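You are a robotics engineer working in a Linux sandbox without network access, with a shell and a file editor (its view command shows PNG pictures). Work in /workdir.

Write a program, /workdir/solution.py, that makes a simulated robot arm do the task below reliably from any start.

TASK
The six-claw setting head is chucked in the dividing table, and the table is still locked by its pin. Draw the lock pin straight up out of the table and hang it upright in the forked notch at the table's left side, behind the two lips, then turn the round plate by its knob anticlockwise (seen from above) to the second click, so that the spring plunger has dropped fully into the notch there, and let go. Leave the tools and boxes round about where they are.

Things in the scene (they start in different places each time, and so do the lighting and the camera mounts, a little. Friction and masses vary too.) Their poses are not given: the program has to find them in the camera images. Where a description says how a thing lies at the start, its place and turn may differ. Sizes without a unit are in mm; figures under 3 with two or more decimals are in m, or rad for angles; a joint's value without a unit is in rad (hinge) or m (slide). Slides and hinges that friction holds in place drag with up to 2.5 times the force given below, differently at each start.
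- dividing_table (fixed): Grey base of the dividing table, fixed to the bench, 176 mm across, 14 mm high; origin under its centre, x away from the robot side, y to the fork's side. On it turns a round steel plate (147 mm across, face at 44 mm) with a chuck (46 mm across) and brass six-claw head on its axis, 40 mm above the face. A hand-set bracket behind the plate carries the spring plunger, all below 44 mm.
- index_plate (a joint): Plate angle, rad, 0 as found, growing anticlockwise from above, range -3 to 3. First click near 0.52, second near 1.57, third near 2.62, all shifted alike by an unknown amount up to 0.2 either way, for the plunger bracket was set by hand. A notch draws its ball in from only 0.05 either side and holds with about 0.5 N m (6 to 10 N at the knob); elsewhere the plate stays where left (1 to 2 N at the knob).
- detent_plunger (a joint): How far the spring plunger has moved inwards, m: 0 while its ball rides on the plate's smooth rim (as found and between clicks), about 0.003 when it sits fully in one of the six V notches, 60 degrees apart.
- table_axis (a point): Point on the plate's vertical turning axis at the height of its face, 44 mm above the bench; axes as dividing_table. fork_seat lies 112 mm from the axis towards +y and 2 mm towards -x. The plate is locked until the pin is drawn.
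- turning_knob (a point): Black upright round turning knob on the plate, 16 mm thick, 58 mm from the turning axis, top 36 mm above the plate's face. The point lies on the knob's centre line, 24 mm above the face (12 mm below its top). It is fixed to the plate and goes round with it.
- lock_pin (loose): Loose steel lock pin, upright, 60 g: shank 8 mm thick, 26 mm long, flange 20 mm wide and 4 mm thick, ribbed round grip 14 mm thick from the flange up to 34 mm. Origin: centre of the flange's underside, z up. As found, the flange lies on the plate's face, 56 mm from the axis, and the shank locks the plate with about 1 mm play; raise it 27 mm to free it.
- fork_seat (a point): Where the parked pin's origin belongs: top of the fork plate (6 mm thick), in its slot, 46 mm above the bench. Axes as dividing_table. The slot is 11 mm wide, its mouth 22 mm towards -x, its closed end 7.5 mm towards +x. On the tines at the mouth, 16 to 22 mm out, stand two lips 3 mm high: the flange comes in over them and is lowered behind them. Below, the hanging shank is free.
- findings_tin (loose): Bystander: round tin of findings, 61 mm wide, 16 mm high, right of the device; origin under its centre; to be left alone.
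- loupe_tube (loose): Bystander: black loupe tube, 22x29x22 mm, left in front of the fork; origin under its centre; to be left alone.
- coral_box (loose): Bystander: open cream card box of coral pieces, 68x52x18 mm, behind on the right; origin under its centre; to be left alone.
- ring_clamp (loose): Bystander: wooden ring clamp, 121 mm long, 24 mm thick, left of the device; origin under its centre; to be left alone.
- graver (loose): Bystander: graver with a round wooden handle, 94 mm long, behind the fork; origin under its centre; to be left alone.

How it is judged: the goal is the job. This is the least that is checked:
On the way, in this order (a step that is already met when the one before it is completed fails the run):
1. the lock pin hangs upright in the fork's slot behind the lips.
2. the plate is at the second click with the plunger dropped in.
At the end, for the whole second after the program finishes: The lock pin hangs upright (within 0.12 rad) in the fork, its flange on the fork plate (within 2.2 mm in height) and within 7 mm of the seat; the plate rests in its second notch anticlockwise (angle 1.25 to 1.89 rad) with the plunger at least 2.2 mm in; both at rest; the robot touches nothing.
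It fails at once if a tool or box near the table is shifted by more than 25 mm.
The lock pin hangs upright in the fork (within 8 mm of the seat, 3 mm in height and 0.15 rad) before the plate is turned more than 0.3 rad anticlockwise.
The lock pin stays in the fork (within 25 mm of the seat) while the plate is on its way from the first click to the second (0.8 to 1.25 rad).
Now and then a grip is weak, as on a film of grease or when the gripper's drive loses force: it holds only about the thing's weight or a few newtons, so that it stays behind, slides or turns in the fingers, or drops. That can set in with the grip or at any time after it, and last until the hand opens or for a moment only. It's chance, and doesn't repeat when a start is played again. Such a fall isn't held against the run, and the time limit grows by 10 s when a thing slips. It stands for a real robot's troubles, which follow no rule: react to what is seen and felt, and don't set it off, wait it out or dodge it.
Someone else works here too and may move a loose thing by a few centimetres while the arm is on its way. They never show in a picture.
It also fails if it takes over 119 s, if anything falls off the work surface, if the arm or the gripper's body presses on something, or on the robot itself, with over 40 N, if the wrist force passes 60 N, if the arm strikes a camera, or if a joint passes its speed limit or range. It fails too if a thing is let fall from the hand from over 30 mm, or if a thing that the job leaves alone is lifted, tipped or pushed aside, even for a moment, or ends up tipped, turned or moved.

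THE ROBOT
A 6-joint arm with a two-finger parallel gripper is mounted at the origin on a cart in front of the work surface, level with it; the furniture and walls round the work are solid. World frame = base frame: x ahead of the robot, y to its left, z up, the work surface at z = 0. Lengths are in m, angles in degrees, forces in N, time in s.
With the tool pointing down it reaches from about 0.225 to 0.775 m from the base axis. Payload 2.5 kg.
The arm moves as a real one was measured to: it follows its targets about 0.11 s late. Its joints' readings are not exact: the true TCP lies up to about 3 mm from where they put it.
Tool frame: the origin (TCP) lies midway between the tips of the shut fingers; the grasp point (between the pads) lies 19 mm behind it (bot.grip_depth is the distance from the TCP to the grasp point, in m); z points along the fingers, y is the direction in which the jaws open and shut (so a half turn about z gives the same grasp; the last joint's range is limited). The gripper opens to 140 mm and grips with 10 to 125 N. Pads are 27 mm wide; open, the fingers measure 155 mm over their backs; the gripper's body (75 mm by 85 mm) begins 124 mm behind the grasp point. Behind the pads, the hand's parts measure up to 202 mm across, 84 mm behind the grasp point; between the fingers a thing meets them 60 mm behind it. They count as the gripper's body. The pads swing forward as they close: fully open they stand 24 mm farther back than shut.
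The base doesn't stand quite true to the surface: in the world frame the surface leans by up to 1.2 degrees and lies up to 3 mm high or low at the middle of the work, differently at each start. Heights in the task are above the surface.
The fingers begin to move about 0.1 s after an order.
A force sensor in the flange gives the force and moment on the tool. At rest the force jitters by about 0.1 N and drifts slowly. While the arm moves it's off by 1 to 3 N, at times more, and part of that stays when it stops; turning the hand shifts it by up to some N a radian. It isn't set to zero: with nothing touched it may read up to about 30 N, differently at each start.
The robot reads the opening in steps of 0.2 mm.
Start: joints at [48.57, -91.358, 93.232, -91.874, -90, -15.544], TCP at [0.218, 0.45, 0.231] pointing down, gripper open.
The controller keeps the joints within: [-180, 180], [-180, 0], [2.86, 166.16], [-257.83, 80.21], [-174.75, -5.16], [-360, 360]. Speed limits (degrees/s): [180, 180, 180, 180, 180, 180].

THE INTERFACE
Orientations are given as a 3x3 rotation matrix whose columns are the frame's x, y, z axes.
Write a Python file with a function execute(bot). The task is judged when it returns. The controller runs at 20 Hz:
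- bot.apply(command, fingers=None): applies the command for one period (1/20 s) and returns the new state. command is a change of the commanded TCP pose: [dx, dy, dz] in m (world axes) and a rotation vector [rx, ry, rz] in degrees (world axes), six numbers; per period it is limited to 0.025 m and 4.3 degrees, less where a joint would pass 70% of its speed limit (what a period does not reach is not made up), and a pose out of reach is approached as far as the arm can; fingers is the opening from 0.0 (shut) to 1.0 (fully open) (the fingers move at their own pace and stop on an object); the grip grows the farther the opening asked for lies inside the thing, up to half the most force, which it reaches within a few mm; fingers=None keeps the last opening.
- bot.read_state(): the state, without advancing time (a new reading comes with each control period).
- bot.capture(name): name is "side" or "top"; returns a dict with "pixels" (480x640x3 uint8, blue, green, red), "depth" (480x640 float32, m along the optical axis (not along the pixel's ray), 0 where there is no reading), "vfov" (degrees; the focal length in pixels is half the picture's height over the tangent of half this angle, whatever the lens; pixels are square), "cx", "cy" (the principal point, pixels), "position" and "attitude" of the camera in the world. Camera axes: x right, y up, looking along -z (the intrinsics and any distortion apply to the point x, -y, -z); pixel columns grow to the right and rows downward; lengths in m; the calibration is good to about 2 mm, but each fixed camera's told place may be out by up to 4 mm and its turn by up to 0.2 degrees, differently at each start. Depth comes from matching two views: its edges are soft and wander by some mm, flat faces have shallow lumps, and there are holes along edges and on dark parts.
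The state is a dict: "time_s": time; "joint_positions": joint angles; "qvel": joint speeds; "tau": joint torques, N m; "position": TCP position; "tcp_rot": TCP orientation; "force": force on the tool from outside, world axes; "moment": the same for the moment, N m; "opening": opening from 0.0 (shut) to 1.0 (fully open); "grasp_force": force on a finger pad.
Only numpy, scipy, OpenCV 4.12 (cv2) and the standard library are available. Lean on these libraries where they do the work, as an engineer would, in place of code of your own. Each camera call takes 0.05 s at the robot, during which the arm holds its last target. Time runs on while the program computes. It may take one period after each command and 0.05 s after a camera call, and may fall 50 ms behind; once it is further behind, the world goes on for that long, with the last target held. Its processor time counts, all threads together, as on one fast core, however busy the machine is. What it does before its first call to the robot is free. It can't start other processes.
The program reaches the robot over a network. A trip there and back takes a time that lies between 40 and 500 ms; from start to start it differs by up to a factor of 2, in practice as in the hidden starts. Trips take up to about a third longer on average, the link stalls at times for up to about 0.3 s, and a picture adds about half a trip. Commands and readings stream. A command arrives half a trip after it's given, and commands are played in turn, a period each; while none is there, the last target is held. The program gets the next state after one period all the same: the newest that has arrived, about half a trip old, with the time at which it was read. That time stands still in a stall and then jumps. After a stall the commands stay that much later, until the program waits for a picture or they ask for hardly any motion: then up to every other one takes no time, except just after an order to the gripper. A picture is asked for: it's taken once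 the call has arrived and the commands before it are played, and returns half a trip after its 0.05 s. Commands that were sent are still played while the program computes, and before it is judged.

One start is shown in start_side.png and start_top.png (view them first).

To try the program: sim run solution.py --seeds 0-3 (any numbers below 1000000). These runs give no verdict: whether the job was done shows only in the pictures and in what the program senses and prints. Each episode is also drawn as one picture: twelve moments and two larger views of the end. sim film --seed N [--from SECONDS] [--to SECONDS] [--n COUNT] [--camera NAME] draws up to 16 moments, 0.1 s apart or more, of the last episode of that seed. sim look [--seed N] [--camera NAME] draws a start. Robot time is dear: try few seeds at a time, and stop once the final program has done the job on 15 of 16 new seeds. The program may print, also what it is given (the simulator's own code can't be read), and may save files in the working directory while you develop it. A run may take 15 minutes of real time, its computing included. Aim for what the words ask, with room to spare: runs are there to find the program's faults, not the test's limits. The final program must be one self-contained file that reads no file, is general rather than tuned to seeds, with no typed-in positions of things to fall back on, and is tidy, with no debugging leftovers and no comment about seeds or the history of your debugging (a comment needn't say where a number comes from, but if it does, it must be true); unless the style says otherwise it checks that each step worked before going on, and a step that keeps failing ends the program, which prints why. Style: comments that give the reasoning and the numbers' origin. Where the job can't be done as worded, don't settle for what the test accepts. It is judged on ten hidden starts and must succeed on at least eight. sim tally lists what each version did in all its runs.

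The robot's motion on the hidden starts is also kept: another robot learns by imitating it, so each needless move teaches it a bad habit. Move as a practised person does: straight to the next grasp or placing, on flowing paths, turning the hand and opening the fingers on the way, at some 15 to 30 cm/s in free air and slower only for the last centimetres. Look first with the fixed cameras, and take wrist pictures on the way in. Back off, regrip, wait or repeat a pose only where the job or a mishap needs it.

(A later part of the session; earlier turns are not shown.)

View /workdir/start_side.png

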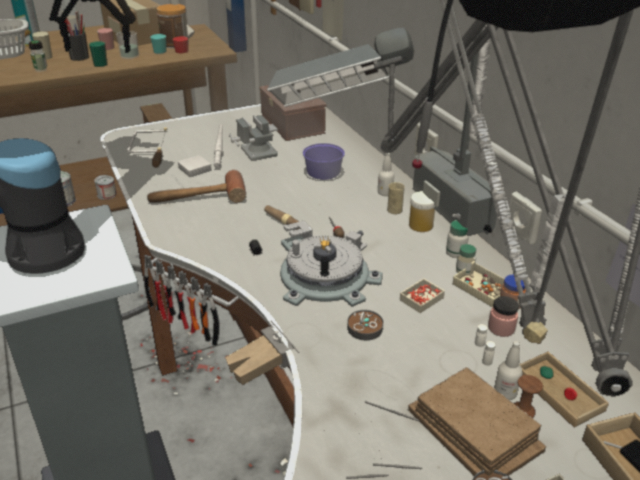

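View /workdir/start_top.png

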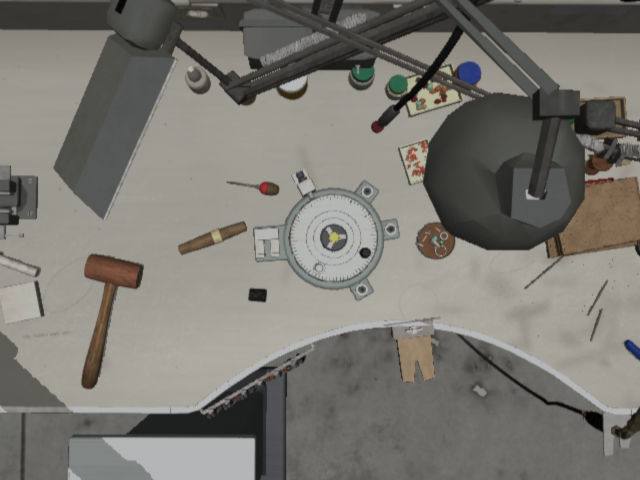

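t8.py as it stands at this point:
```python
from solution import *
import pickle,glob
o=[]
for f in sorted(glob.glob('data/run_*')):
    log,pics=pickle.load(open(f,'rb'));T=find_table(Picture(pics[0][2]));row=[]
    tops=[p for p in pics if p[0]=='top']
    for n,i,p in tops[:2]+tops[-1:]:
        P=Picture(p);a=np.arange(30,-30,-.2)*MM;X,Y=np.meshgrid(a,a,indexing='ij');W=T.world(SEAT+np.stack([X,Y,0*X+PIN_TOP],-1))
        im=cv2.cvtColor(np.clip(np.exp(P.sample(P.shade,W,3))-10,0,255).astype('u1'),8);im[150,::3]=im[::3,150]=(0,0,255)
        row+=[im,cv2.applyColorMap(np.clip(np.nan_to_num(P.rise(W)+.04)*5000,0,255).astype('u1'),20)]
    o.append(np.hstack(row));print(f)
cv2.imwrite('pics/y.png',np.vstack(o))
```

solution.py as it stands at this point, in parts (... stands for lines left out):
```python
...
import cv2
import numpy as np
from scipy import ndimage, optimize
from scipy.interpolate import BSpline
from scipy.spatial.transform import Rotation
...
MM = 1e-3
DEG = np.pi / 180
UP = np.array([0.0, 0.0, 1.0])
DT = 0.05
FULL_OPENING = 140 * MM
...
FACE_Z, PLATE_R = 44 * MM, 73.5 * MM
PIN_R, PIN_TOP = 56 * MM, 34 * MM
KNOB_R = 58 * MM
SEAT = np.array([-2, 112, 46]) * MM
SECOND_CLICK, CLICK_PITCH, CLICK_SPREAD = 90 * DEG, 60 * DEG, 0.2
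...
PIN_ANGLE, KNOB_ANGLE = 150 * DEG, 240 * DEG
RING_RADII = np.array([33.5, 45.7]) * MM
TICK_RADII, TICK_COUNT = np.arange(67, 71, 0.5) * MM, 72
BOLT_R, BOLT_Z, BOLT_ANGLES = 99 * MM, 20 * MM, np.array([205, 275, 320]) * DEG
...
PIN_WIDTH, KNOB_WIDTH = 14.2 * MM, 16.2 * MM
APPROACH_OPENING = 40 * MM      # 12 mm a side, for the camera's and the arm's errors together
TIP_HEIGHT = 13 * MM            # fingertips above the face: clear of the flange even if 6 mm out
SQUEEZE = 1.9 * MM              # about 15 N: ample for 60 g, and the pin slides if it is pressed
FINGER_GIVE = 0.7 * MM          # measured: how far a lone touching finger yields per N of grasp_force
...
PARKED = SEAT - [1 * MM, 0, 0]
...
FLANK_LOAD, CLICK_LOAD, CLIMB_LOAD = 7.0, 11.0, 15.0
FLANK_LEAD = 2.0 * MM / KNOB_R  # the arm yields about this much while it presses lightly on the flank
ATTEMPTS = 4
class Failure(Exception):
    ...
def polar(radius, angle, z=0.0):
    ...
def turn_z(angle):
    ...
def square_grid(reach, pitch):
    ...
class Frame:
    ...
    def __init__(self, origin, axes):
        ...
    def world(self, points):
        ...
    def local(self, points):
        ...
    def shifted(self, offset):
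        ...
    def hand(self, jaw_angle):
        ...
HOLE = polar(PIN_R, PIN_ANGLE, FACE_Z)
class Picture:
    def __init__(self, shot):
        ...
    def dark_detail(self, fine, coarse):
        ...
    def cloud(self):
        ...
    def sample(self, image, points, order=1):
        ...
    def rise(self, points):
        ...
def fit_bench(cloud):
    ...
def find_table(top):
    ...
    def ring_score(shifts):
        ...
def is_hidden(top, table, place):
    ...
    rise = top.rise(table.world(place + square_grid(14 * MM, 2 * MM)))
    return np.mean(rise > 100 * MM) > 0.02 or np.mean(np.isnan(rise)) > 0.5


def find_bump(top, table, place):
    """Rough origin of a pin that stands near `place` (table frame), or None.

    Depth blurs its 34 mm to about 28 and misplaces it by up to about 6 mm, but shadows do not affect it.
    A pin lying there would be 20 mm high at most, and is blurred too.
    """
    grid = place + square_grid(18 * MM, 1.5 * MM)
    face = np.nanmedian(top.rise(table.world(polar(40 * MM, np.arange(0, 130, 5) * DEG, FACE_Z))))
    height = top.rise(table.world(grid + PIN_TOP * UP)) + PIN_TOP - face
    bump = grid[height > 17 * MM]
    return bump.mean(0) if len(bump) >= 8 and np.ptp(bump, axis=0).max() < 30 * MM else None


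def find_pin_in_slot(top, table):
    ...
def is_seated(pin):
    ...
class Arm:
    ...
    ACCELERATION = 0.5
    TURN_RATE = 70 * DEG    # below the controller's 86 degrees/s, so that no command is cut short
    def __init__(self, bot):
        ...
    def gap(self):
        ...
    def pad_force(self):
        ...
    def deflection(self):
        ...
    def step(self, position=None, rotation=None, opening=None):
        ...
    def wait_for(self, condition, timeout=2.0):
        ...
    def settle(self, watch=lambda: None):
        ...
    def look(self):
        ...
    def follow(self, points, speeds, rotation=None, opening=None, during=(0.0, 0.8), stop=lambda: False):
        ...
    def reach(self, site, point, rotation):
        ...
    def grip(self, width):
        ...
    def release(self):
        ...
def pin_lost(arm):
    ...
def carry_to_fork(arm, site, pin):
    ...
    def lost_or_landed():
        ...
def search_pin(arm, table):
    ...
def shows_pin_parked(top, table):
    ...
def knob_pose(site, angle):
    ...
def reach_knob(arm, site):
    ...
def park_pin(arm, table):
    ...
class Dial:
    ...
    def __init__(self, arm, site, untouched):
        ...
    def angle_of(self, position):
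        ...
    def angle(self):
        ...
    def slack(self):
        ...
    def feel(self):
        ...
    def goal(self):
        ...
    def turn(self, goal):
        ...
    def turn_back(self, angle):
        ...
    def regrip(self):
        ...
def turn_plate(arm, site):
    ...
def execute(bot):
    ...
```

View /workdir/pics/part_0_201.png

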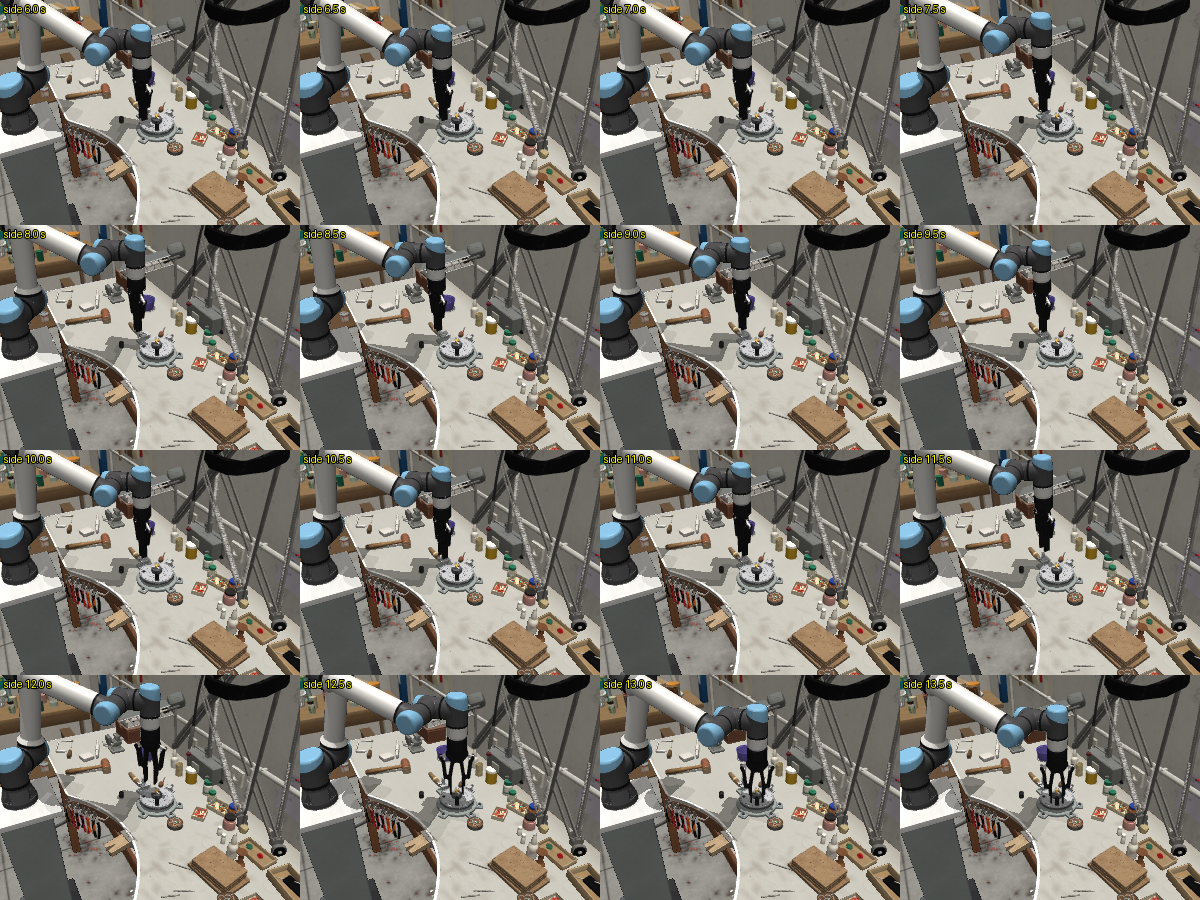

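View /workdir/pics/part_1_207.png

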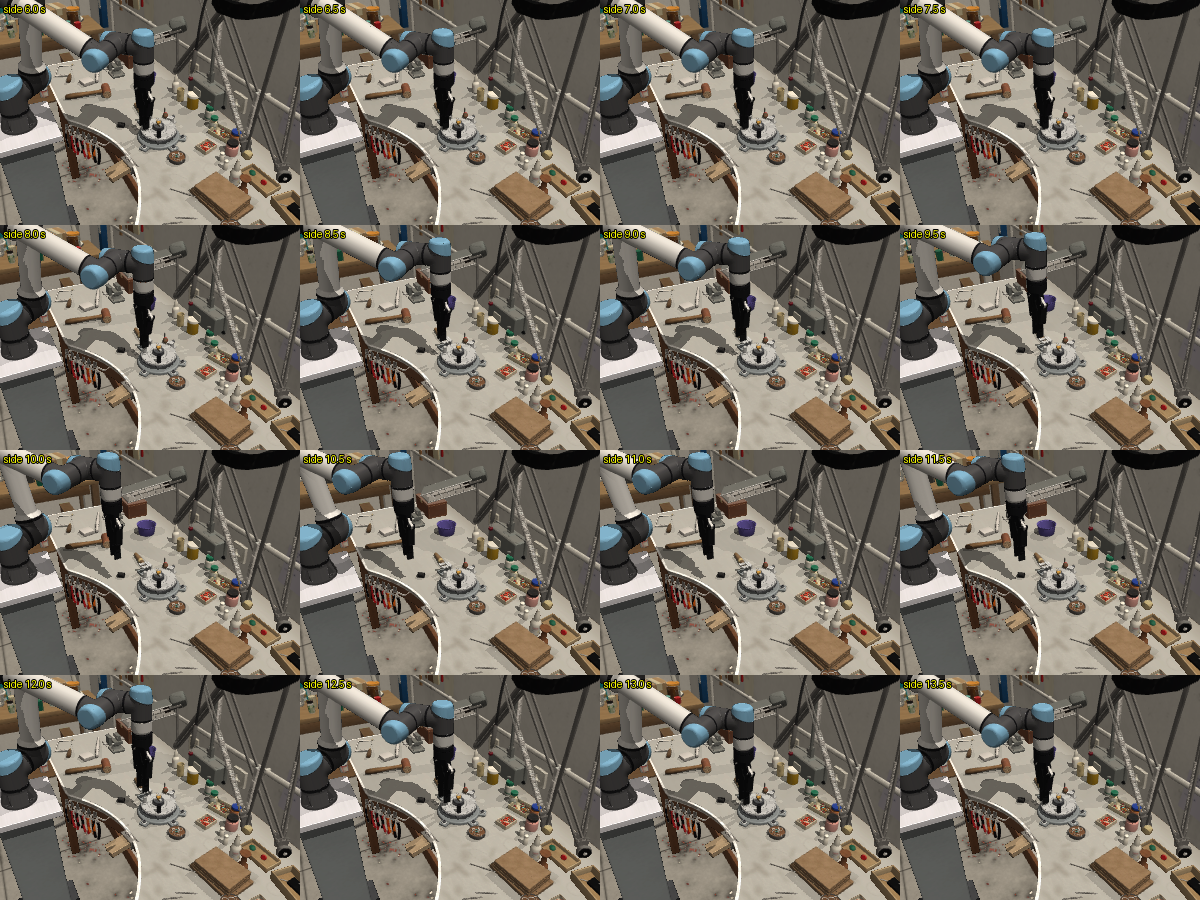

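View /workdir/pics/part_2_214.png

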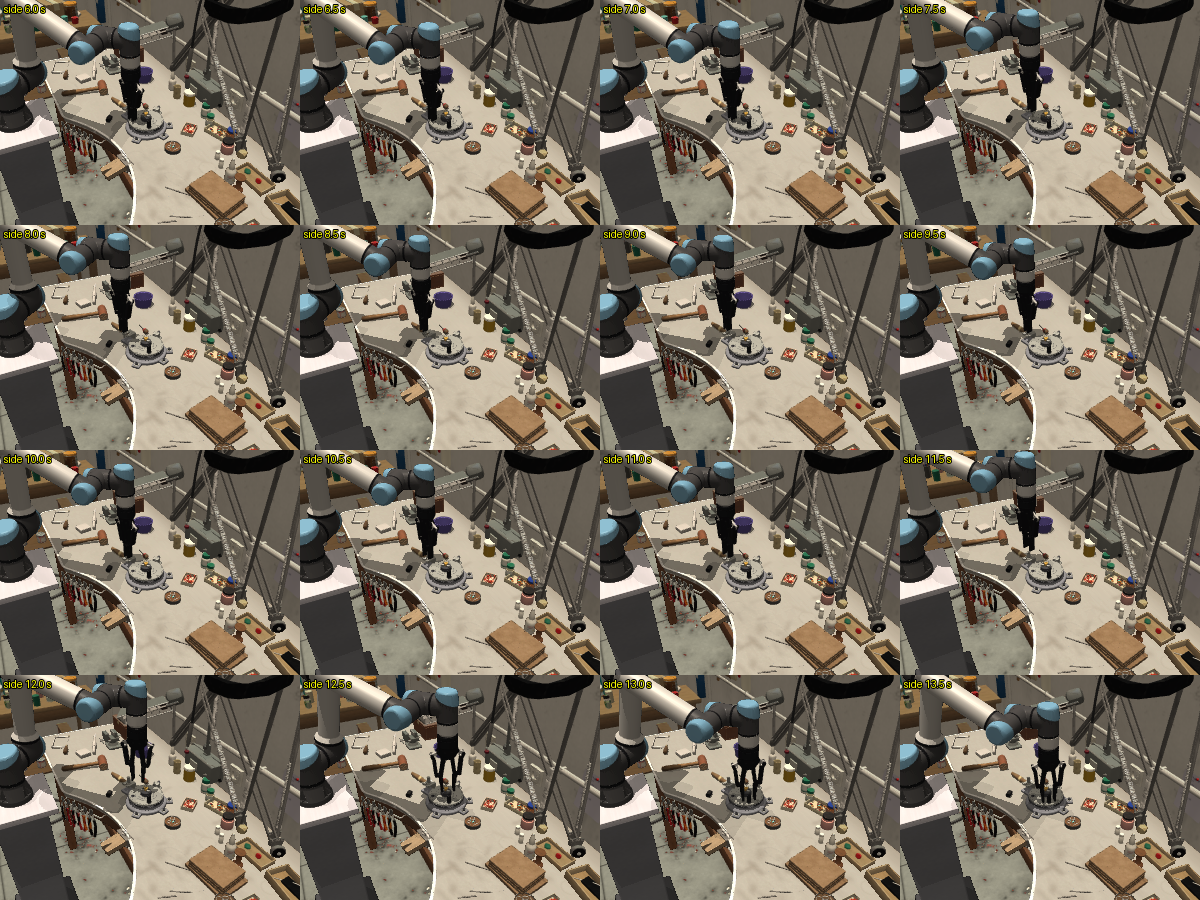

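```bash
cd /workdir; mv data/run_* old/; (cat solution.py wrap.py; echo "def turn_plate(a,s): raise Failure('dev')") > dev.py; sim run dev.py --seeds 201,214 | grep -v drawn; python3 t8.py
cat > t10.py <<'E'
from solution import *
import pickle,glob
for f in sorted(glob.glob('data/run_*')+glob.glob('old/run_*')):
    log,pics=pickle.load(open(f,'rb'));T=find_table(Picture(pics[0][2]));print(f)
    for n,i,p in pics:
        if n!='top':continue
        P=Picture(p);out=[]
        fr=P.rise(T.world(polar(40*MM,np.arange(0,130,5)*DEG,FACE_Z)));face=np.nanmedian(fr)
        for pl in(HOLE,SEAT-[.005,0,0]):
            g=pl+square_grid(18*MM,1.5*MM);h=P.rise(T.world(g+PIN_TOP*UP))+PIN_TOP-face;b=g[h>.017]
            out.append('n%d ptp%.0f max%.0f nan%d'%(len(b),np.ptp(b,axis=0).max()/MM if len(b) else 0,np.nanmax(np.r_[h,-1])/MM,np.isnan(h).sum()))
        print('   face %.1f (%d high)'%(face/MM,(fr>.05).sum()),out)
E
python3 t10.py
```

View /workdir/pics/y.png

```text
seed 201: ran (18.61 s, 0.34 s of it while the program computed)
  peaks (forces smoothed over 0.04 s; joint_speed as a share of its limit): {'wrist_N': 8.54, 'joint_speed': 0.45}
  printed:
      grip True t6.6 pad 12.6 lag 0.40
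      carry_to_fork True t10.2 defl [ 0.3  -0.23  0.62] pad 14.7
      is_hidden False
      find_pin_in_slot (np.float64(-0.9), True)
    Stopped: dev.
      end t13.4
      data/run_40166.pkl
seed 214: ran (18.68 s, 0.36 s of it while the program computed)
  peaks (forces smoothed over 0.04 s; joint_speed as a share of its limit): {'wrist_N': 16.15, 'joint_speed': 0.44}
  printed:
      grip True t6.4 pad 15.0 lag 0.45
      carry_to_fork True t9.8 defl [ 0.41 -0.52  0.99] pad 16.1
      is_hidden False
      find_pin_in_slot (np.float64(-0.4), True)
    Stopped: dev.
      end t13.3
      data/run_41663.pkl
2 run
data/run_40166.pkl
data/run_41663.pkl
data/run_40166.pkl
   face 5.5 (0 high) ['n49 ptp14 max30 nan0', 'n0 ptp0 max2 nan37']
   face 5.6 (0 high) ['n437 ptp36 max398 nan178', 'n35 ptp14 max29 nan3']
   face 4.0 (0 high) ['n0 ptp0 max13 nan1', 'n38 ptp15 max28 nan7']
data/run_41663.pkl
   face 2.9 (0 high) ['n30 ptp12 max27 nan10', 'n0 ptp0 max4 nan37']
   face 2.9 (0 high) ['n603 ptp36 max392 nan22', 'n34 ptp14 max29 nan12']
   face 2.7 (0 high) ['n0 ptp0 max10 nan3', 'n27 ptp11 max26 nan28']
old/run_39248.pkl
   face -2.8 (0 high) ['n24 ptp9 max24 nan7', 'n0 ptp0 max3 nan4']
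   face -4.8 (0 high) ['n230 ptp36 max388 nan149', 'n55 ptp18 max30 nan26']
   face -5.3 (0 high) ['n0 ptp0 max7 nan5', 'n29 ptp11 max28 nan53']
old/run_39521.pkl
   face 0.0 (0 high) ['n23 ptp11 max24 nan4', 'n0 ptp0 max4 nan3']
   face 2.0 (0 high) ['n39 ptp12 max26 nan1', 'n0 ptp0 max7 nan12']
   face 2.3 (0 high) ['n371 ptp36 max392 nan218', 'n40 ptp14 max25 nan23']
   face 2.8 (0 high) ['n0 ptp0 max7 nan3', 'n29 ptp11 max26 nan1']
old/run_42511.pkl
   face 4.0 (0 high) ['n50 ptp14 max27 nan2', 'n0 ptp0 max5 nan20']
   face 3.7 (0 high) ['n279 ptp36 max386 nan242', 'n44 ptp15 max28 nan11']
   face 0.9 (0 high) ['n0 ptp0 max10 nan3', 'n61 ptp15 max33 nan6']
old/run_45413.pkl
   face 2.2 (0 high) ['n41 ptp12 max27 nan3', 'n0 ptp0 max7 nan58']
   face 4.1 (0 high) ['n26 ptp9 max26 nan0', 'n0 ptp0 max3 nan114']
   face 5.0 (0 high) ['n305 ptp36 max382 nan122', 'n16 ptp8 max23 nan21']
   face 5.7 (0 high) ['n0 ptp0 max6 nan1', 'n19 ptp8 max23 nan27']
old/run_46082.pkl
   face 1.1 (0 high) ['n65 ptp14 max29 nan2', 'n0 ptp0 max6 nan2']
   face 1.1 (0 high) ['n236 ptp36 max388 nan220', 'n33 ptp12 max26 nan4']
   face -0.7 (0 high) ['n0 ptp0 max11 nan6', 'n71 ptp17 max33 nan39']
```

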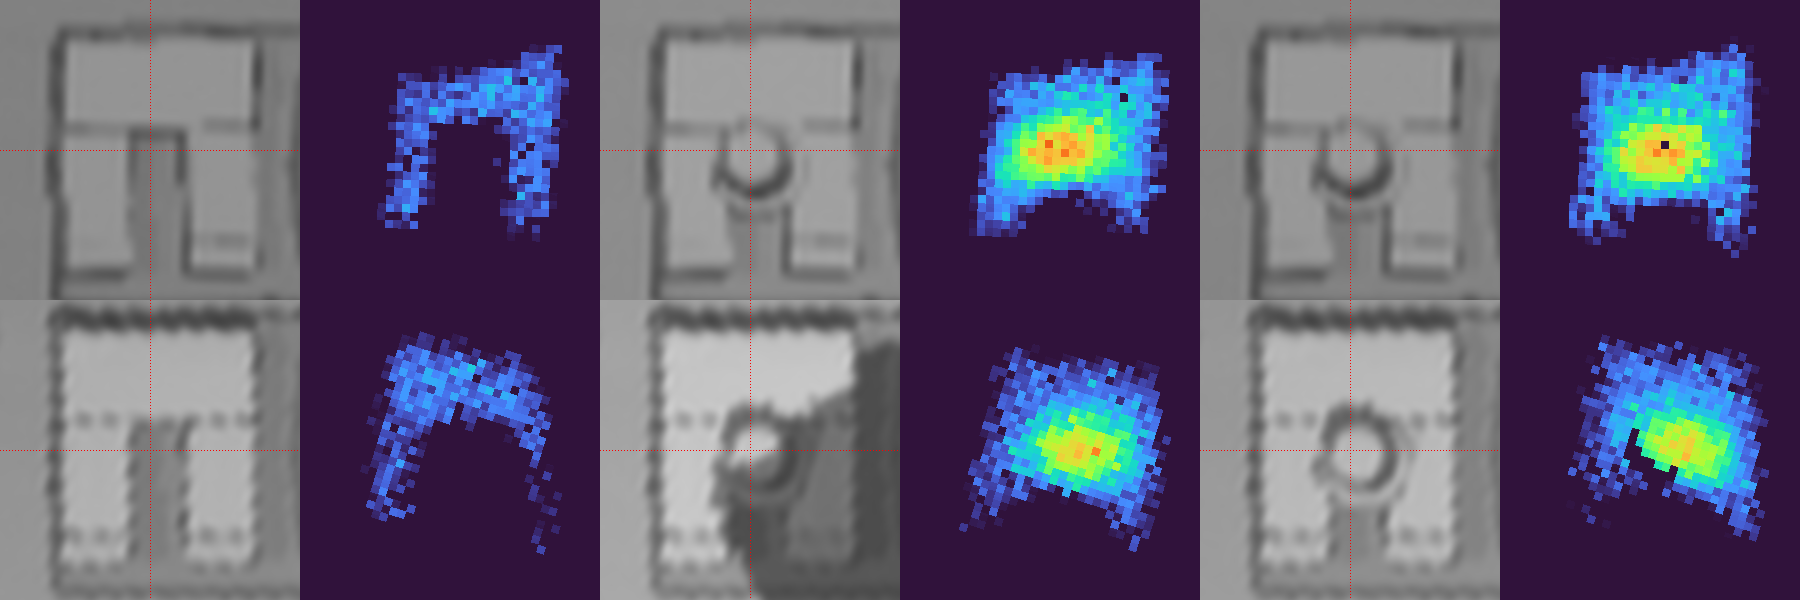

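```bash
cd /workdir; cat > t11.py <<'E'
from solution import *
import pickle,glob
o=[]
for f in sorted(glob.glob('data/run_*')):
    log,pics=pickle.load(open(f,'rb'));T=find_table(Picture(pics[0][2]));P=Picture(pics[1][2])
    a=np.arange(60,-60,-.25)*MM;X,Y=np.meshgrid(a,a,indexing='ij');W=T.world(SEAT+np.stack([X,Y,0*X+PIN_TOP],-1));r=P.rise(W)
    im=cv2.applyColorMap(np.clip(np.nan_to_num(r+.06)*3500,0,255).astype('u1'),20);im[np.isnan(r)]=255
    cv2.rectangle(im,(240-72,240-52),(240+72,240+92),(0,0,0));o.append(im)
cv2.imwrite('pics/y.png',np.hstack(o))
for k in range(6):
    for p in pickle.load(open(f'data/c{k}.pkl','rb'))['top']:
        P=Picture(p);T=find_table(P);face=np.nanmedian(P.rise(T.world(polar(40*MM,np.arange(0,130,5)*DEG,FACE_Z))));s=''
        for pl in(HOLE,SEAT-[.005,0,0]):
            g=square_grid(16*MM,1.5*MM);g=pl+g[np.linalg.norm(g,axis=1)<16*MM];h=P.rise(T.world(g+PIN_TOP*UP))+PIN_TOP-face
            s+='n17 %d n13 %d max%.0f nan%d | '%((h>.017).sum(),(h>.013).sum(),np.nanmax(h)/MM,np.isnan(h).sum())
        print(s)
E
python3 t11.py
```

View /workdir/pics/y.png

```text
n17 55 n13 90 max30 nan13 | n17 0 n13 0 max4 nan63 | 
n17 77 n13 111 max33 nan4 | n17 0 n13 0 max7 nan74 | 
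n17 59 n13 95 max27 nan4 | n17 0 n13 0 max5 nan41 | 
n17 49 n13 75 max27 nan3 | n17 0 n13 0 max4 nan14 | 
n17 71 n13 111 max29 nan2 | n17 0 n13 0 max2 nan2 | 
n17 52 n13 81 max27 nan5 | n17 0 n13 0 max0 nan5 | 
n17 36 n13 54 max24 nan1 | n17 0 n13 0 max8 nan4 | 
n17 41 n13 71 max27 nan0 | n17 0 n13 0 max5 nan2 | 
n17 52 n13 92 max27 nan1 | n17 0 n13 0 max3 nan0 | 
n17 37 n13 68 max25 nan0 | n17 0 n13 0 max0 nan2 | 
n17 40 n13 65 max26 nan1 | n17 0 n13 0 max2 nan7 | 
n17 30 n13 60 max26 nan0 | n17 0 n13 0 max2 nan2 | 
n17 66 n13 102 max34 nan4 | n17 0 n13 0 max7 nan3 | 
n17 77 n13 121 max28 nan0 | n17 0 n13 0 max6 nan2 | 
n17 62 n13 89 max31 nan3 | n17 0 n13 0 max5 nan4 | 
n17 37 n13 60 max27 nan17 | n17 0 n13 0 max1 nan3 | 
n17 22 n13 44 max25 nan8 | n17 0 n13 0 max1 nan1 | 
n17 24 n13 46 max25 nan0 | n17 0 n13 0 max-0 nan8 |
```

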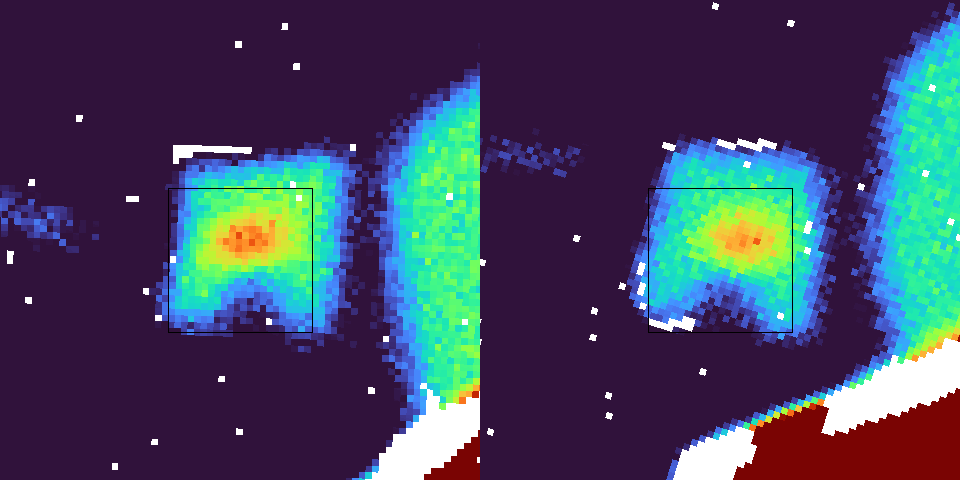

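```bash
cd /workdir; mv data/run_* old/; (cat solution.py wrap.py; echo "
def turn_plate(a,s):
    for i in range(20): a.bot.capture('top')
    raise Failure('dev')") > dev.py; sim run dev.py --seeds 201,214 | grep -v drawn
cat > t12.py <<'E'
from solution import *
import pickle,glob
o=[]
for f in sorted(glob.glob('data/run_*')):
    log,pics=pickle.load(open(f,'rb'));T=find_table(Picture(pics[0][2]));print(f)
    for n,i,p in pics[1:-1]:
        P=Picture(p);face=np.nanmedian(P.rise(T.world(polar(40*MM,np.arange(0,130,5)*DEG,FACE_Z))))
        g=SEAT-[.005,0,0]+square_grid(18*MM,1.5*MM);h=P.rise(T.world(g+PIN_TOP*UP))+PIN_TOP-face;b=g[h>.017];q,c=find_pin_in_slot(P,T)
        ok=shows_pin_parked(P,T)
        print(ok,'face %.1f n%d n12 %d max%.0f nan%d'%(face/MM,len(b),(h>.012).sum(),np.nanmax(h)/MM,np.isnan(h).sum()),(b.mean(0)-SEAT)[:2].round(4) if len(b) else None,np.ptp(b,axis=0).max() if len(b) else 0,None if q is None else round((q-SEAT)[0]/MM,1),c)
E
python3 t12.py
```

```text
seed 201: ran (33.62 s, 0.28 s of it while the program computed)
  peaks (forces smoothed over 0.04 s; joint_speed as a share of its limit): {'wrist_N': 9.29, 'joint_speed': 0.45}
  printed:
      grip True t6.6 pad 12.6 lag 0.40
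      carry_to_fork False t7.5 defl [ -0.76 -15.04 -26.14] pad 0.0
    The pin is not parked; looking for it.
      grip True t13.1 pad 10.7 lag 0.40
      carry_to_fork True t16.6 defl [ 0.32 -0.24  0.67] pad 14.8
      is_hidden False
      find_pin_in_slot (np.float64(-0.9), True)
    Stopped: dev.
      end t28.6
      data/run_40166.pkl
seed 214: ran (28.84 s, 0.32 s of it while the program computed)
  peaks (forces smoothed over 0.04 s; joint_speed as a share of its limit): {'wrist_N': 16.15, 'joint_speed': 0.44}
  printed:
      grip True t6.4 pad 15.0 lag 0.45
      carry_to_fork True t9.9 defl [ 0.42 -0.53  0.98] pad 16.1
      is_hidden False
      find_pin_in_slot (np.float64(-0.6), True)
    Stopped: dev.
      end t23.6
      data/run_41663.pkl
2 run
data/run_40166.pkl
False face 6.0 n0 n12 0 max4 nan110 None 0 None False
True face 4.3 n39 n12 65 max27 nan16 [-0.0009 -0.0018] 0.01200000000000001 -0.9 True
True face 4.8 n21 n12 48 max30 nan2 [-0.0008 -0.0029] 0.009000000000000008 -1.3 True
True face 8.2 n16 n12 36 max25 nan19 [-0.0008 -0.0022] 0.01200000000000001 -1.3 True
True face 2.5 n55 n12 94 max33 nan10 [ 0.0007 -0.0007] 0.013500000000000012 -0.8 True
True face 4.4 n34 n12 75 max27 nan3 [0.0012 0.0004] 0.01200000000000001 -0.8 True
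True face 4.1 n44 n12 71 max27 nan12 [-0.0009 -0.0015] 0.01200000000000001 -0.9 True
True face 4.9 n29 n12 52 max28 nan15 [ 0.0004 -0.0024] 0.007500000000000007 -1.1 True
True face 4.5 n46 n12 73 max29 nan2 [ 0.0002 -0.0044] 0.018000000000000016 -0.8 True
True face 6.3 n20 n12 42 max26 nan3 [ 0.0012 -0.0008] 0.007500000000000007 -0.8 True
True face 4.4 n29 n12 56 max30 nan8 [-0.0003 -0.0033] 0.009000000000000008 -1.3 True
True face 5.2 n33 n12 62 max29 nan1 [-0.0013 -0.0005] 0.01200000000000001 -0.8 True
True face 5.2 n14 n12 40 max23 nan10 [-0.0004 -0.0014] 0.007500000000000007 -0.9 True
True face 3.2 n29 n12 60 max30 nan2 [ 0.0003 -0.002 ] 0.009000000000000008 -1.2 True
True face 5.5 n19 n12 45 max25 nan8 [-0.0008 -0.0047] 0.006000000000000005 -1.3 True
True face 4.9 n34 n12 65 max28 nan5 [ 0.     -0.0033] 0.013500000000000012 -1.0 True
True face 5.8 n24 n12 44 max30 nan3 [ 0.0001 -0.0012] 0.01200000000000001 -0.9 True
True face 4.6 n26 n12 53 max29 nan5 [ 0.0003 -0.0029] 0.009000000000000008 -1.2 True
True face 3.4 n47 n12 85 max33 nan1 [ 0.0003 -0.0015] 0.015000000000000013 -1.2 True
True face 7.4 n27 n12 51 max28 nan19 [-0.0016 -0.0017] 0.01050000000000001 -1.1 True
True face 5.5 n24 n12 55 max28 nan5 [-0.0009 -0.0027] 0.009000000000000008 -0.9 True
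True face 4.3 n35 n12 64 max27 nan11 [-0.0004 -0.0034] 0.01050000000000001 -0.9 True
True face 7.5 n22 n12 49 max24 nan12 [ 0.0011 -0.0045] 0.009000000000000008 -0.9 True
data/run_41663.pkl
True face 2.8 n19 n12 48 max22 nan19 [-0.0011 -0.0039] 0.01200000000000001 -0.6 True
True face 4.0 n11 n12 33 max23 nan4 [ 0.0022 -0.0022] 0.007500000000000007 -0.3 True
True face 3.5 n10 n12 33 max20 nan46 [ 0.0003 -0.0044] 0.006000000000000005 -0.7 True
True face 5.7 n15 n12 38 max23 nan20 [ 0.0014 -0.0047] 0.009000000000000008 -0.6 True
True face 2.6 n28 n12 59 max22 nan15 [-0.0014 -0.006 ] 0.01050000000000001 -0.4 True
True face 5.7 n13 n12 38 max23 nan24 [ 0.0008 -0.0048] 0.007500000000000007 -0.7 True
True face 3.7 n17 n12 33 max26 nan52 [ 0.0035 -0.001 ] 0.007500000000000007 -0.5 True
True face 4.1 n16 n12 37 max22 nan7 [ 0.0011 -0.0049] 0.01050000000000001 -0.4 True
True face 3.3 n20 n12 50 max23 nan45 [-0.0001 -0.0034] 0.009000000000000008 -0.6 True
True face 2.5 n41 n12 73 max28 nan31 [-0.0001 -0.0049] 0.01200000000000001 -0.6 True
True face 3.4 n32 n12 64 max26 nan32 [0.0031 0.0003] 0.013500000000000012 -0.4 True
False face 4.4 n6 n12 30 max20 nan17 [ 0.001  -0.0057] 0.006000000000000005 None False
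True face 4.3 n27 n12 53 max26 nan65 [ 0.0042 -0.0043] 0.01050000000000001 -0.3 True
True face 3.3 n33 n12 69 max24 nan30 [ 0.0011 -0.0031] 0.01200000000000001 -0.4 True
True face 5.0 n18 n12 41 max24 nan12 [ 0.0018 -0.0017] 0.007500000000000007 -0.2 True
True face 3.1 n21 n12 46 max22 nan19 [ 0.0002 -0.0025] 0.01050000000000001 -0.3 True
True face 4.3 n11 n12 40 max23 nan15 [-0.001  -0.0025] 0.006000000000000005 -0.5 True
True face 4.9 n23 n12 48 max23 nan40 [-0.001  -0.0043] 0.01200000000000001 -0.5 True
True face 3.5 n25 n12 61 max26 nan9 [ 0.0019 -0.0047] 0.01200000000000001 -0.6 True
True face 3.3 n31 n12 73 max29 nan24 [ 0.0013 -0.0022] 0.01050000000000001 -0.7 True
True face 1.5 n26 n12 53 max24 nan30 [-0.0008 -0.0048] 0.01050000000000001 -0.3 True
True face 0.5 n41 n12 83 max27 nan22 [-0.0005 -0.0028] 0.015000000000000013 -0.5 True
```

```bash
cd /workdir; python3 - <<'E'
s=open('solution.py').read()
def rep(a,b):
    global s
    assert s.count(a)==1,a
    s=s.replace(a,b)
rep("""    Depth blurs its 34 mm to about 28 and misplaces it by up to about 6 mm, but shadows do not affect it.
    A pin lying there would be 20 mm high at most, and is blurred too.
""","""    Depth blurs its 34 mm to as little as 20 and misplaces it by up to about 7 mm, but shadows do not affect
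    it. The empty fork reads up to 8 mm above the plate's face; a lying pin would give a longer bump.
""")
rep("    grid = place + square_grid(18 * MM, 1.5 * MM)\n","    grid = square_grid(18 * MM, 1.5 * MM)\n    grid = place + grid[np.linalg.norm(grid, axis=1) < 18 * MM]\n")
rep("height > 17 * MM","height > 12 * MM");rep("len(bump) >= 8","len(bump) >= 12")
open('solution.py','w').write(s)
E
cat > t13.py <<'E'
from solution import *
import pickle,glob,collections
for f in sorted(glob.glob('data/run_*')+glob.glob('old/run_*')):
    log,pics=pickle.load(open(f,'rb'));T=find_table(Picture(pics[0][2]))
    print(f,' '.join(('H' if find_bump(P,T,HOLE) is not None else '-')+('P' if shows_pin_parked(P,T) else '-') for P in[Picture(p[2]) for p in pics if p[0]=='top']))
for k in range(6):
    for p in pickle.load(open(f'data/c{k}.pkl','rb'))['top']:
        P=Picture(p);T=find_table(P);print(('H' if find_bump(P,T,HOLE) is not None else '-')+('P' if shows_pin_parked(P,T) else '-'),end=' ')
E
python3 t13.py
```

```text
data/run_40166.pkl H- H- -P -P -P -P -P -P -P -P -P -P -P -P -P -P -P -P -P -P -P -P -P -P
data/run_41663.pkl H- -P -P -P -P -P -P -P -P -P -P -P -P -P -P -P -P -P -P -P -P -P -P
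old/run_39248.pkl H- -P -P
old/run_39521.pkl H- H- -P -P
old/run_40166.pkl H- -P -P
old/run_41663.pkl H- -P -P
old/run_42511.pkl H- -P -P
old/run_45413.pkl H- H- -P -P
old/run_46082.pkl H- -P -P
H- H- H- H- H- H- H- H- H- H- H- H- H- H- H- H- H- H-
```

```bash
cd /workdir; (sim run solution.py --seeds 300-307; sim run solution.py --seeds 308-315) | grep -v -e drawn -e printed; python3 - <<'E'
import cv2,glob,numpy as np
o=[]
for s in range(300,316):
    i=cv2.imread(glob.glob(f'pics/film_*_{s}.png')[0])
    c=cv2.resize(i[840:1020,810:1030],None,fx=2,fy=2,interpolation=2);cv2.putText(c,str(s),(5,20),0,.7,(0,0,255),2);o.append(c)
cv2.imwrite('pics/ends.png',np.vstack([np.hstack(o[k:k+4]) for k in range(0,16,4)]))
E
sim tally
```

View /workdir/pics/ends.png

```text
seed 300: ran (23.58 s, 0.13 s of it while the program computed)
  peaks (forces smoothed over 0.04 s; joint_speed as a share of its limit): {'wrist_N': 23.92, 'joint_speed': 0.46}
    Done: the pin is parked and the plate is in its second notch.
seed 301: ran (23.72 s, 0.14 s of it while the program computed)
  peaks (forces smoothed over 0.04 s; joint_speed as a share of its limit): {'wrist_N': 21.23, 'joint_speed': 0.43}
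    Done: the pin is parked and the plate is in its second notch.
seed 302: ran (23.62 s, 0.15 s of it while the program computed)
  peaks (forces smoothed over 0.04 s; joint_speed as a share of its limit): {'wrist_N': 21.08, 'joint_speed': 0.47}
    Done: the pin is parked and the plate is in its second notch.
seed 303: ran (24.22 s, 0.13 s of it while the program computed)
  peaks (forces smoothed over 0.04 s; joint_speed as a share of its limit): {'wrist_N': 21.85, 'joint_speed': 0.45}
    Done: the pin is parked and the plate is in its second notch.
seed 304: ran (21.92 s, 0.07 s of it while the program computed)
  peaks (forces smoothed over 0.04 s; joint_speed as a share of its limit): {'wrist_N': 22.09, 'joint_speed': 0.44}
    Done: the pin is parked and the plate is in its second notch.
seed 305: ran (25.27 s, 0.13 s of it while the program computed)
  peaks (forces smoothed over 0.04 s; joint_speed as a share of its limit): {'wrist_N': 20.09, 'joint_speed': 0.45}
    Done: the pin is parked and the plate is in its second notch.
seed 306: ran (23.0 s, 0.13 s of it while the program computed)
  peaks (forces smoothed over 0.04 s; joint_speed as a share of its limit): {'wrist_N': 21.72, 'joint_speed': 0.44}
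    Done: the pin is parked and the plate is in its second notch.
seed 307: ran (22.45 s, 0.15 s of it while the program computed)
  peaks (forces smoothed over 0.04 s; joint_speed as a share of its limit): {'wrist_N': 21.67, 'joint_speed': 0.45}
    Done: the pin is parked and the plate is in its second notch.
8 run
seed 308: ran (20.81 s, 0.13 s of it while the program computed)
  peaks (forces smoothed over 0.04 s; joint_speed as a share of its limit): {'wrist_N': 33.16, 'joint_speed': 0.46}
    Done: the pin is parked and the plate is in its second notch.
seed 309: ran (23.69 s, 0.14 s of it while the program computed)
  peaks (forces smoothed over 0.04 s; joint_speed as a share of its limit): {'wrist_N': 22.33, 'joint_speed': 0.44}
    Done: the pin is parked and the plate is in its second notch.
seed 310: ran (23.68 s, 0.13 s of it while the program computed)
  peaks (forces smoothed over 0.04 s; joint_speed as a share of its limit): {'wrist_N': 27.44, 'joint_speed': 0.48}
    Done: the pin is parked and the plate is in its second notch.
seed 311: ran (22.23 s, 0.15 s of it while the program computed)
  peaks (forces smoothed over 0.04 s; joint_speed as a share of its limit): {'wrist_N': 20.43, 'joint_speed': 0.44}
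    Done: the pin is parked and the plate is in its second notch.
seed 312: ran (23.92 s, 0.09 s of it while the program computed)
  peaks (forces smoothed over 0.04 s; joint_speed as a share of its limit): {'wrist_N': 20.03, 'joint_speed': 0.47}
    Done: the pin is parked and the plate is in its second notch.
seed 313: ran (23.86 s, 0.07 s of it while the program computed)
  peaks (forces smoothed over 0.04 s; joint_speed as a share of its limit): {'wrist_N': 25.0, 'joint_speed': 0.46}
    Done: the pin is parked and the plate is in its second notch.
seed 314: ran (23.42 s, 0.07 s of it while the program computed)
  peaks (forces smoothed over 0.04 s; joint_speed as a share of its limit): {'wrist_N': 23.87, 'joint_speed': 0.45}
    Done: the pin is parked and the plate is in its second notch.
seed 315: ran (21.7 s, 0.12 s of it while the program computed)
  peaks (forces smoothed over 0.04 s; joint_speed as a share of its limit): {'wrist_N': 27.93, 'joint_speed': 0.45}
    Done: the pin is parked and the plate is in its second notch.
8 run
versions 1-11: 27 runs
version 12, f_lip.py: 1 runs, on seeds 17; peak wrist force 42 N, highest fall 0 mm, largest shift of a thing to be left alone 0 mm
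version 13, f_miss.py: 2 runs, on seeds 16,18; peak wrist force 23 N, highest fall 0 mm, largest shift of a thing to be left alone 0 mm
version 14, solution.py: 16 runs, on seeds 100-115; peak wrist force 31 N, highest fall 0 mm, largest shift of a thing to be left alone 0 mm
version 15, dev.py: 3 runs, on seeds 106,111,113; peak wrist force 28 N, highest fall 0 mm, largest shift of a thing to be left alone 0 mm
version 16, f_stay.py: 1 runs, on seeds 106; peak wrist force 27 N, highest fall 0 mm, largest shift of a thing to be left alone 0 mm
version 17, f_miss.py: 1 runs, on seeds 111; peak wrist force 22 N, highest fall 0 mm, largest shift of a thing to be left alone 0 mm
version 18, f_knob.py: 1 runs, on seeds 113; peak wrist force 22 N, highest fall 0 mm, largest shift of a thing to be left alone 0 mm
version 19, dev.py: 2 runs, on seeds 111,113; peak wrist force 22 N, highest fall 0 mm, largest shift of a thing to be left alone 0 mm
version 20, solution.py: 16 runs, on seeds 200-215; peak wrist force 28 N, highest fall 0 mm, largest shift of a thing to be left alone 0 mm
version 21, dev.py: 2 runs, on seeds 201,214; peak wrist force 16 N, highest fall 0 mm, largest shift of a thing to be left alone 0 mm
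version 22, dev.py: 2 runs, on seeds 201,214; peak wrist force 16 N, highest fall 0 mm, largest shift of a thing to be left alone 0 mm
version 23, solution.py as it stands: 16 runs, on seeds 300-315; peak wrist force 33 N, highest fall 0 mm, largest shift of a thing to be left alone 0 mm
```

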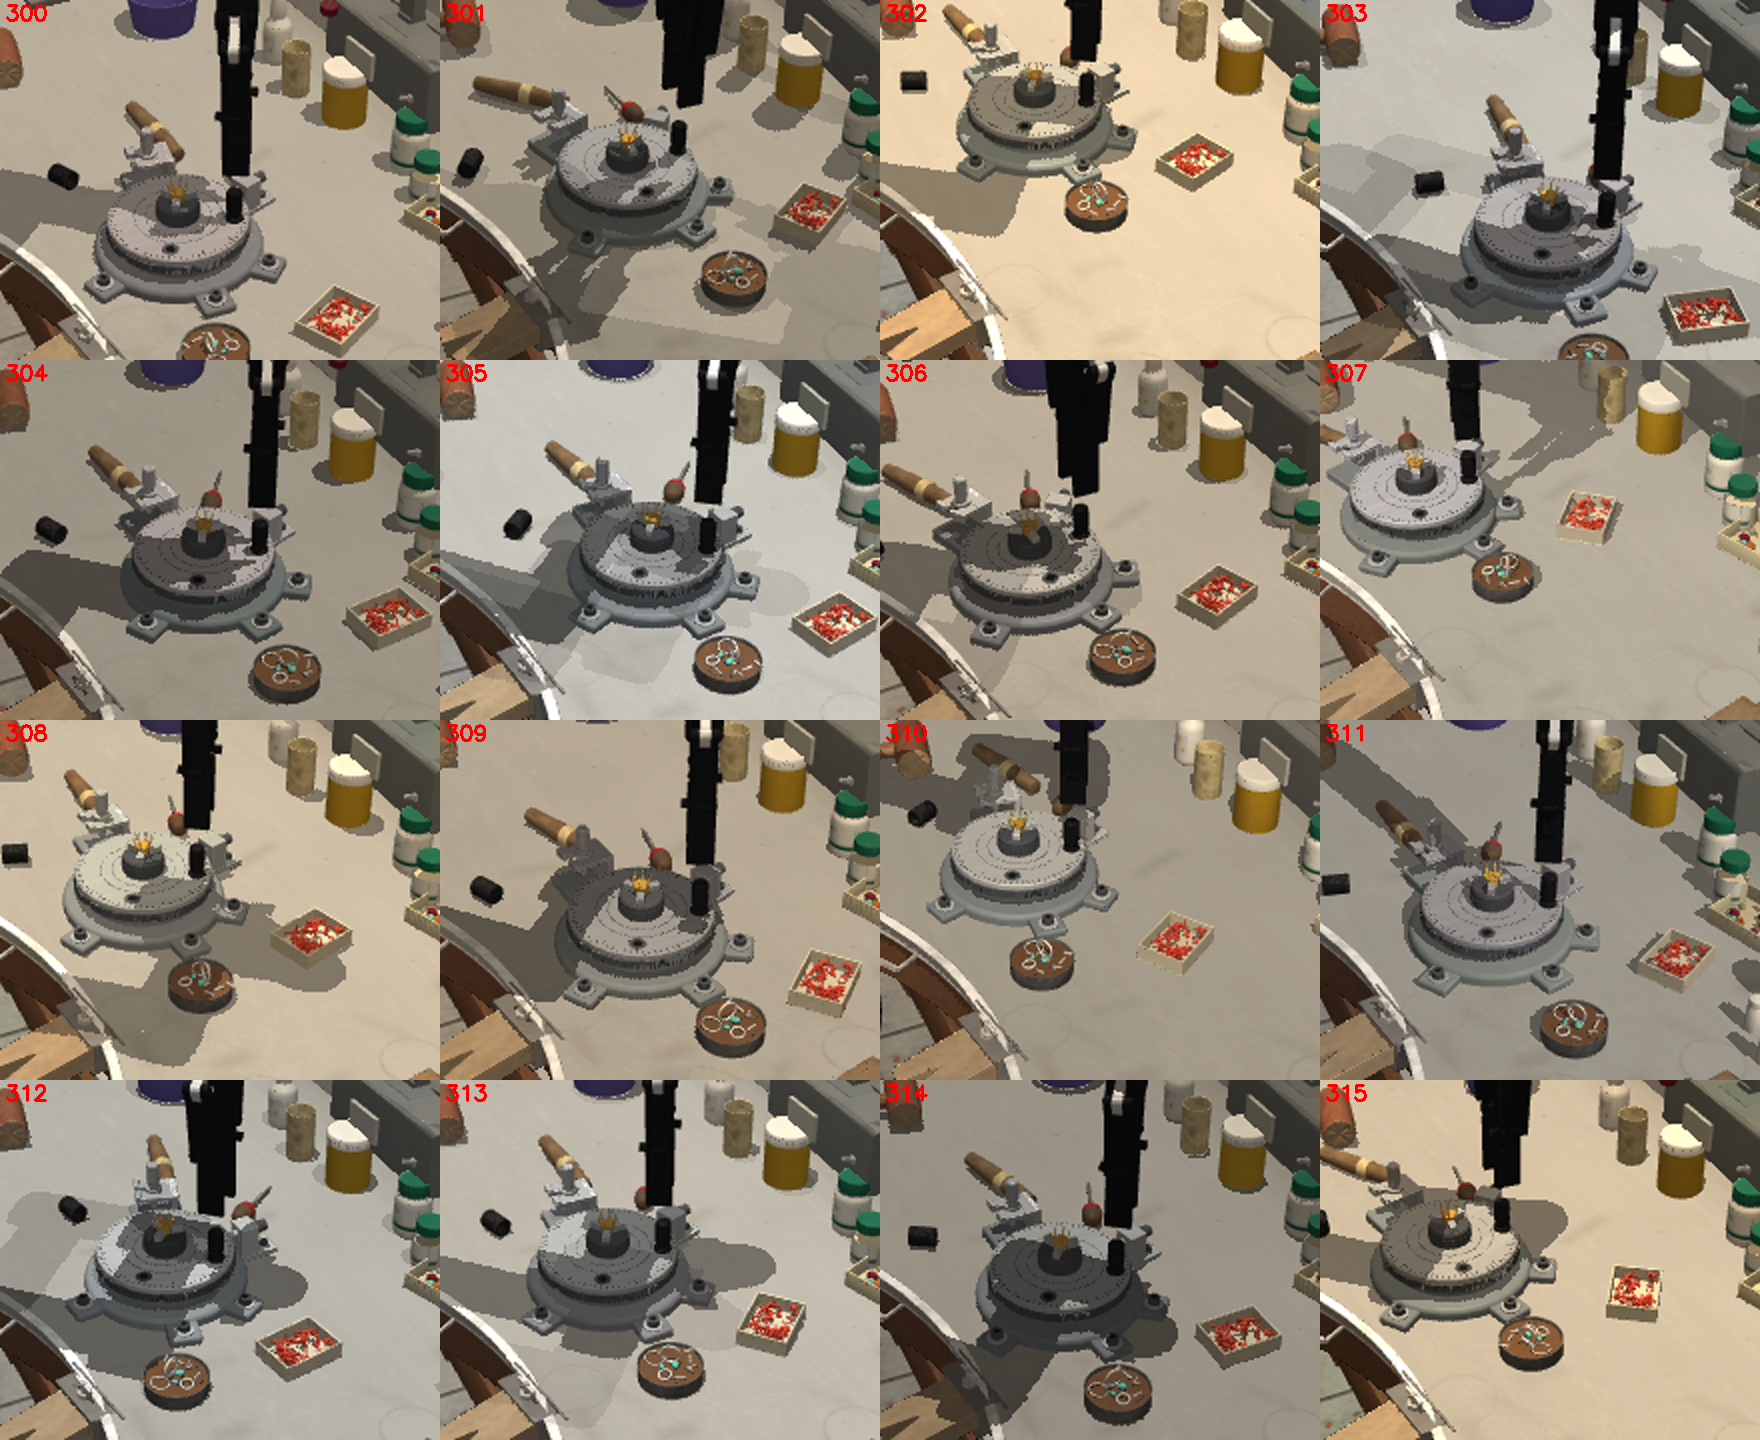

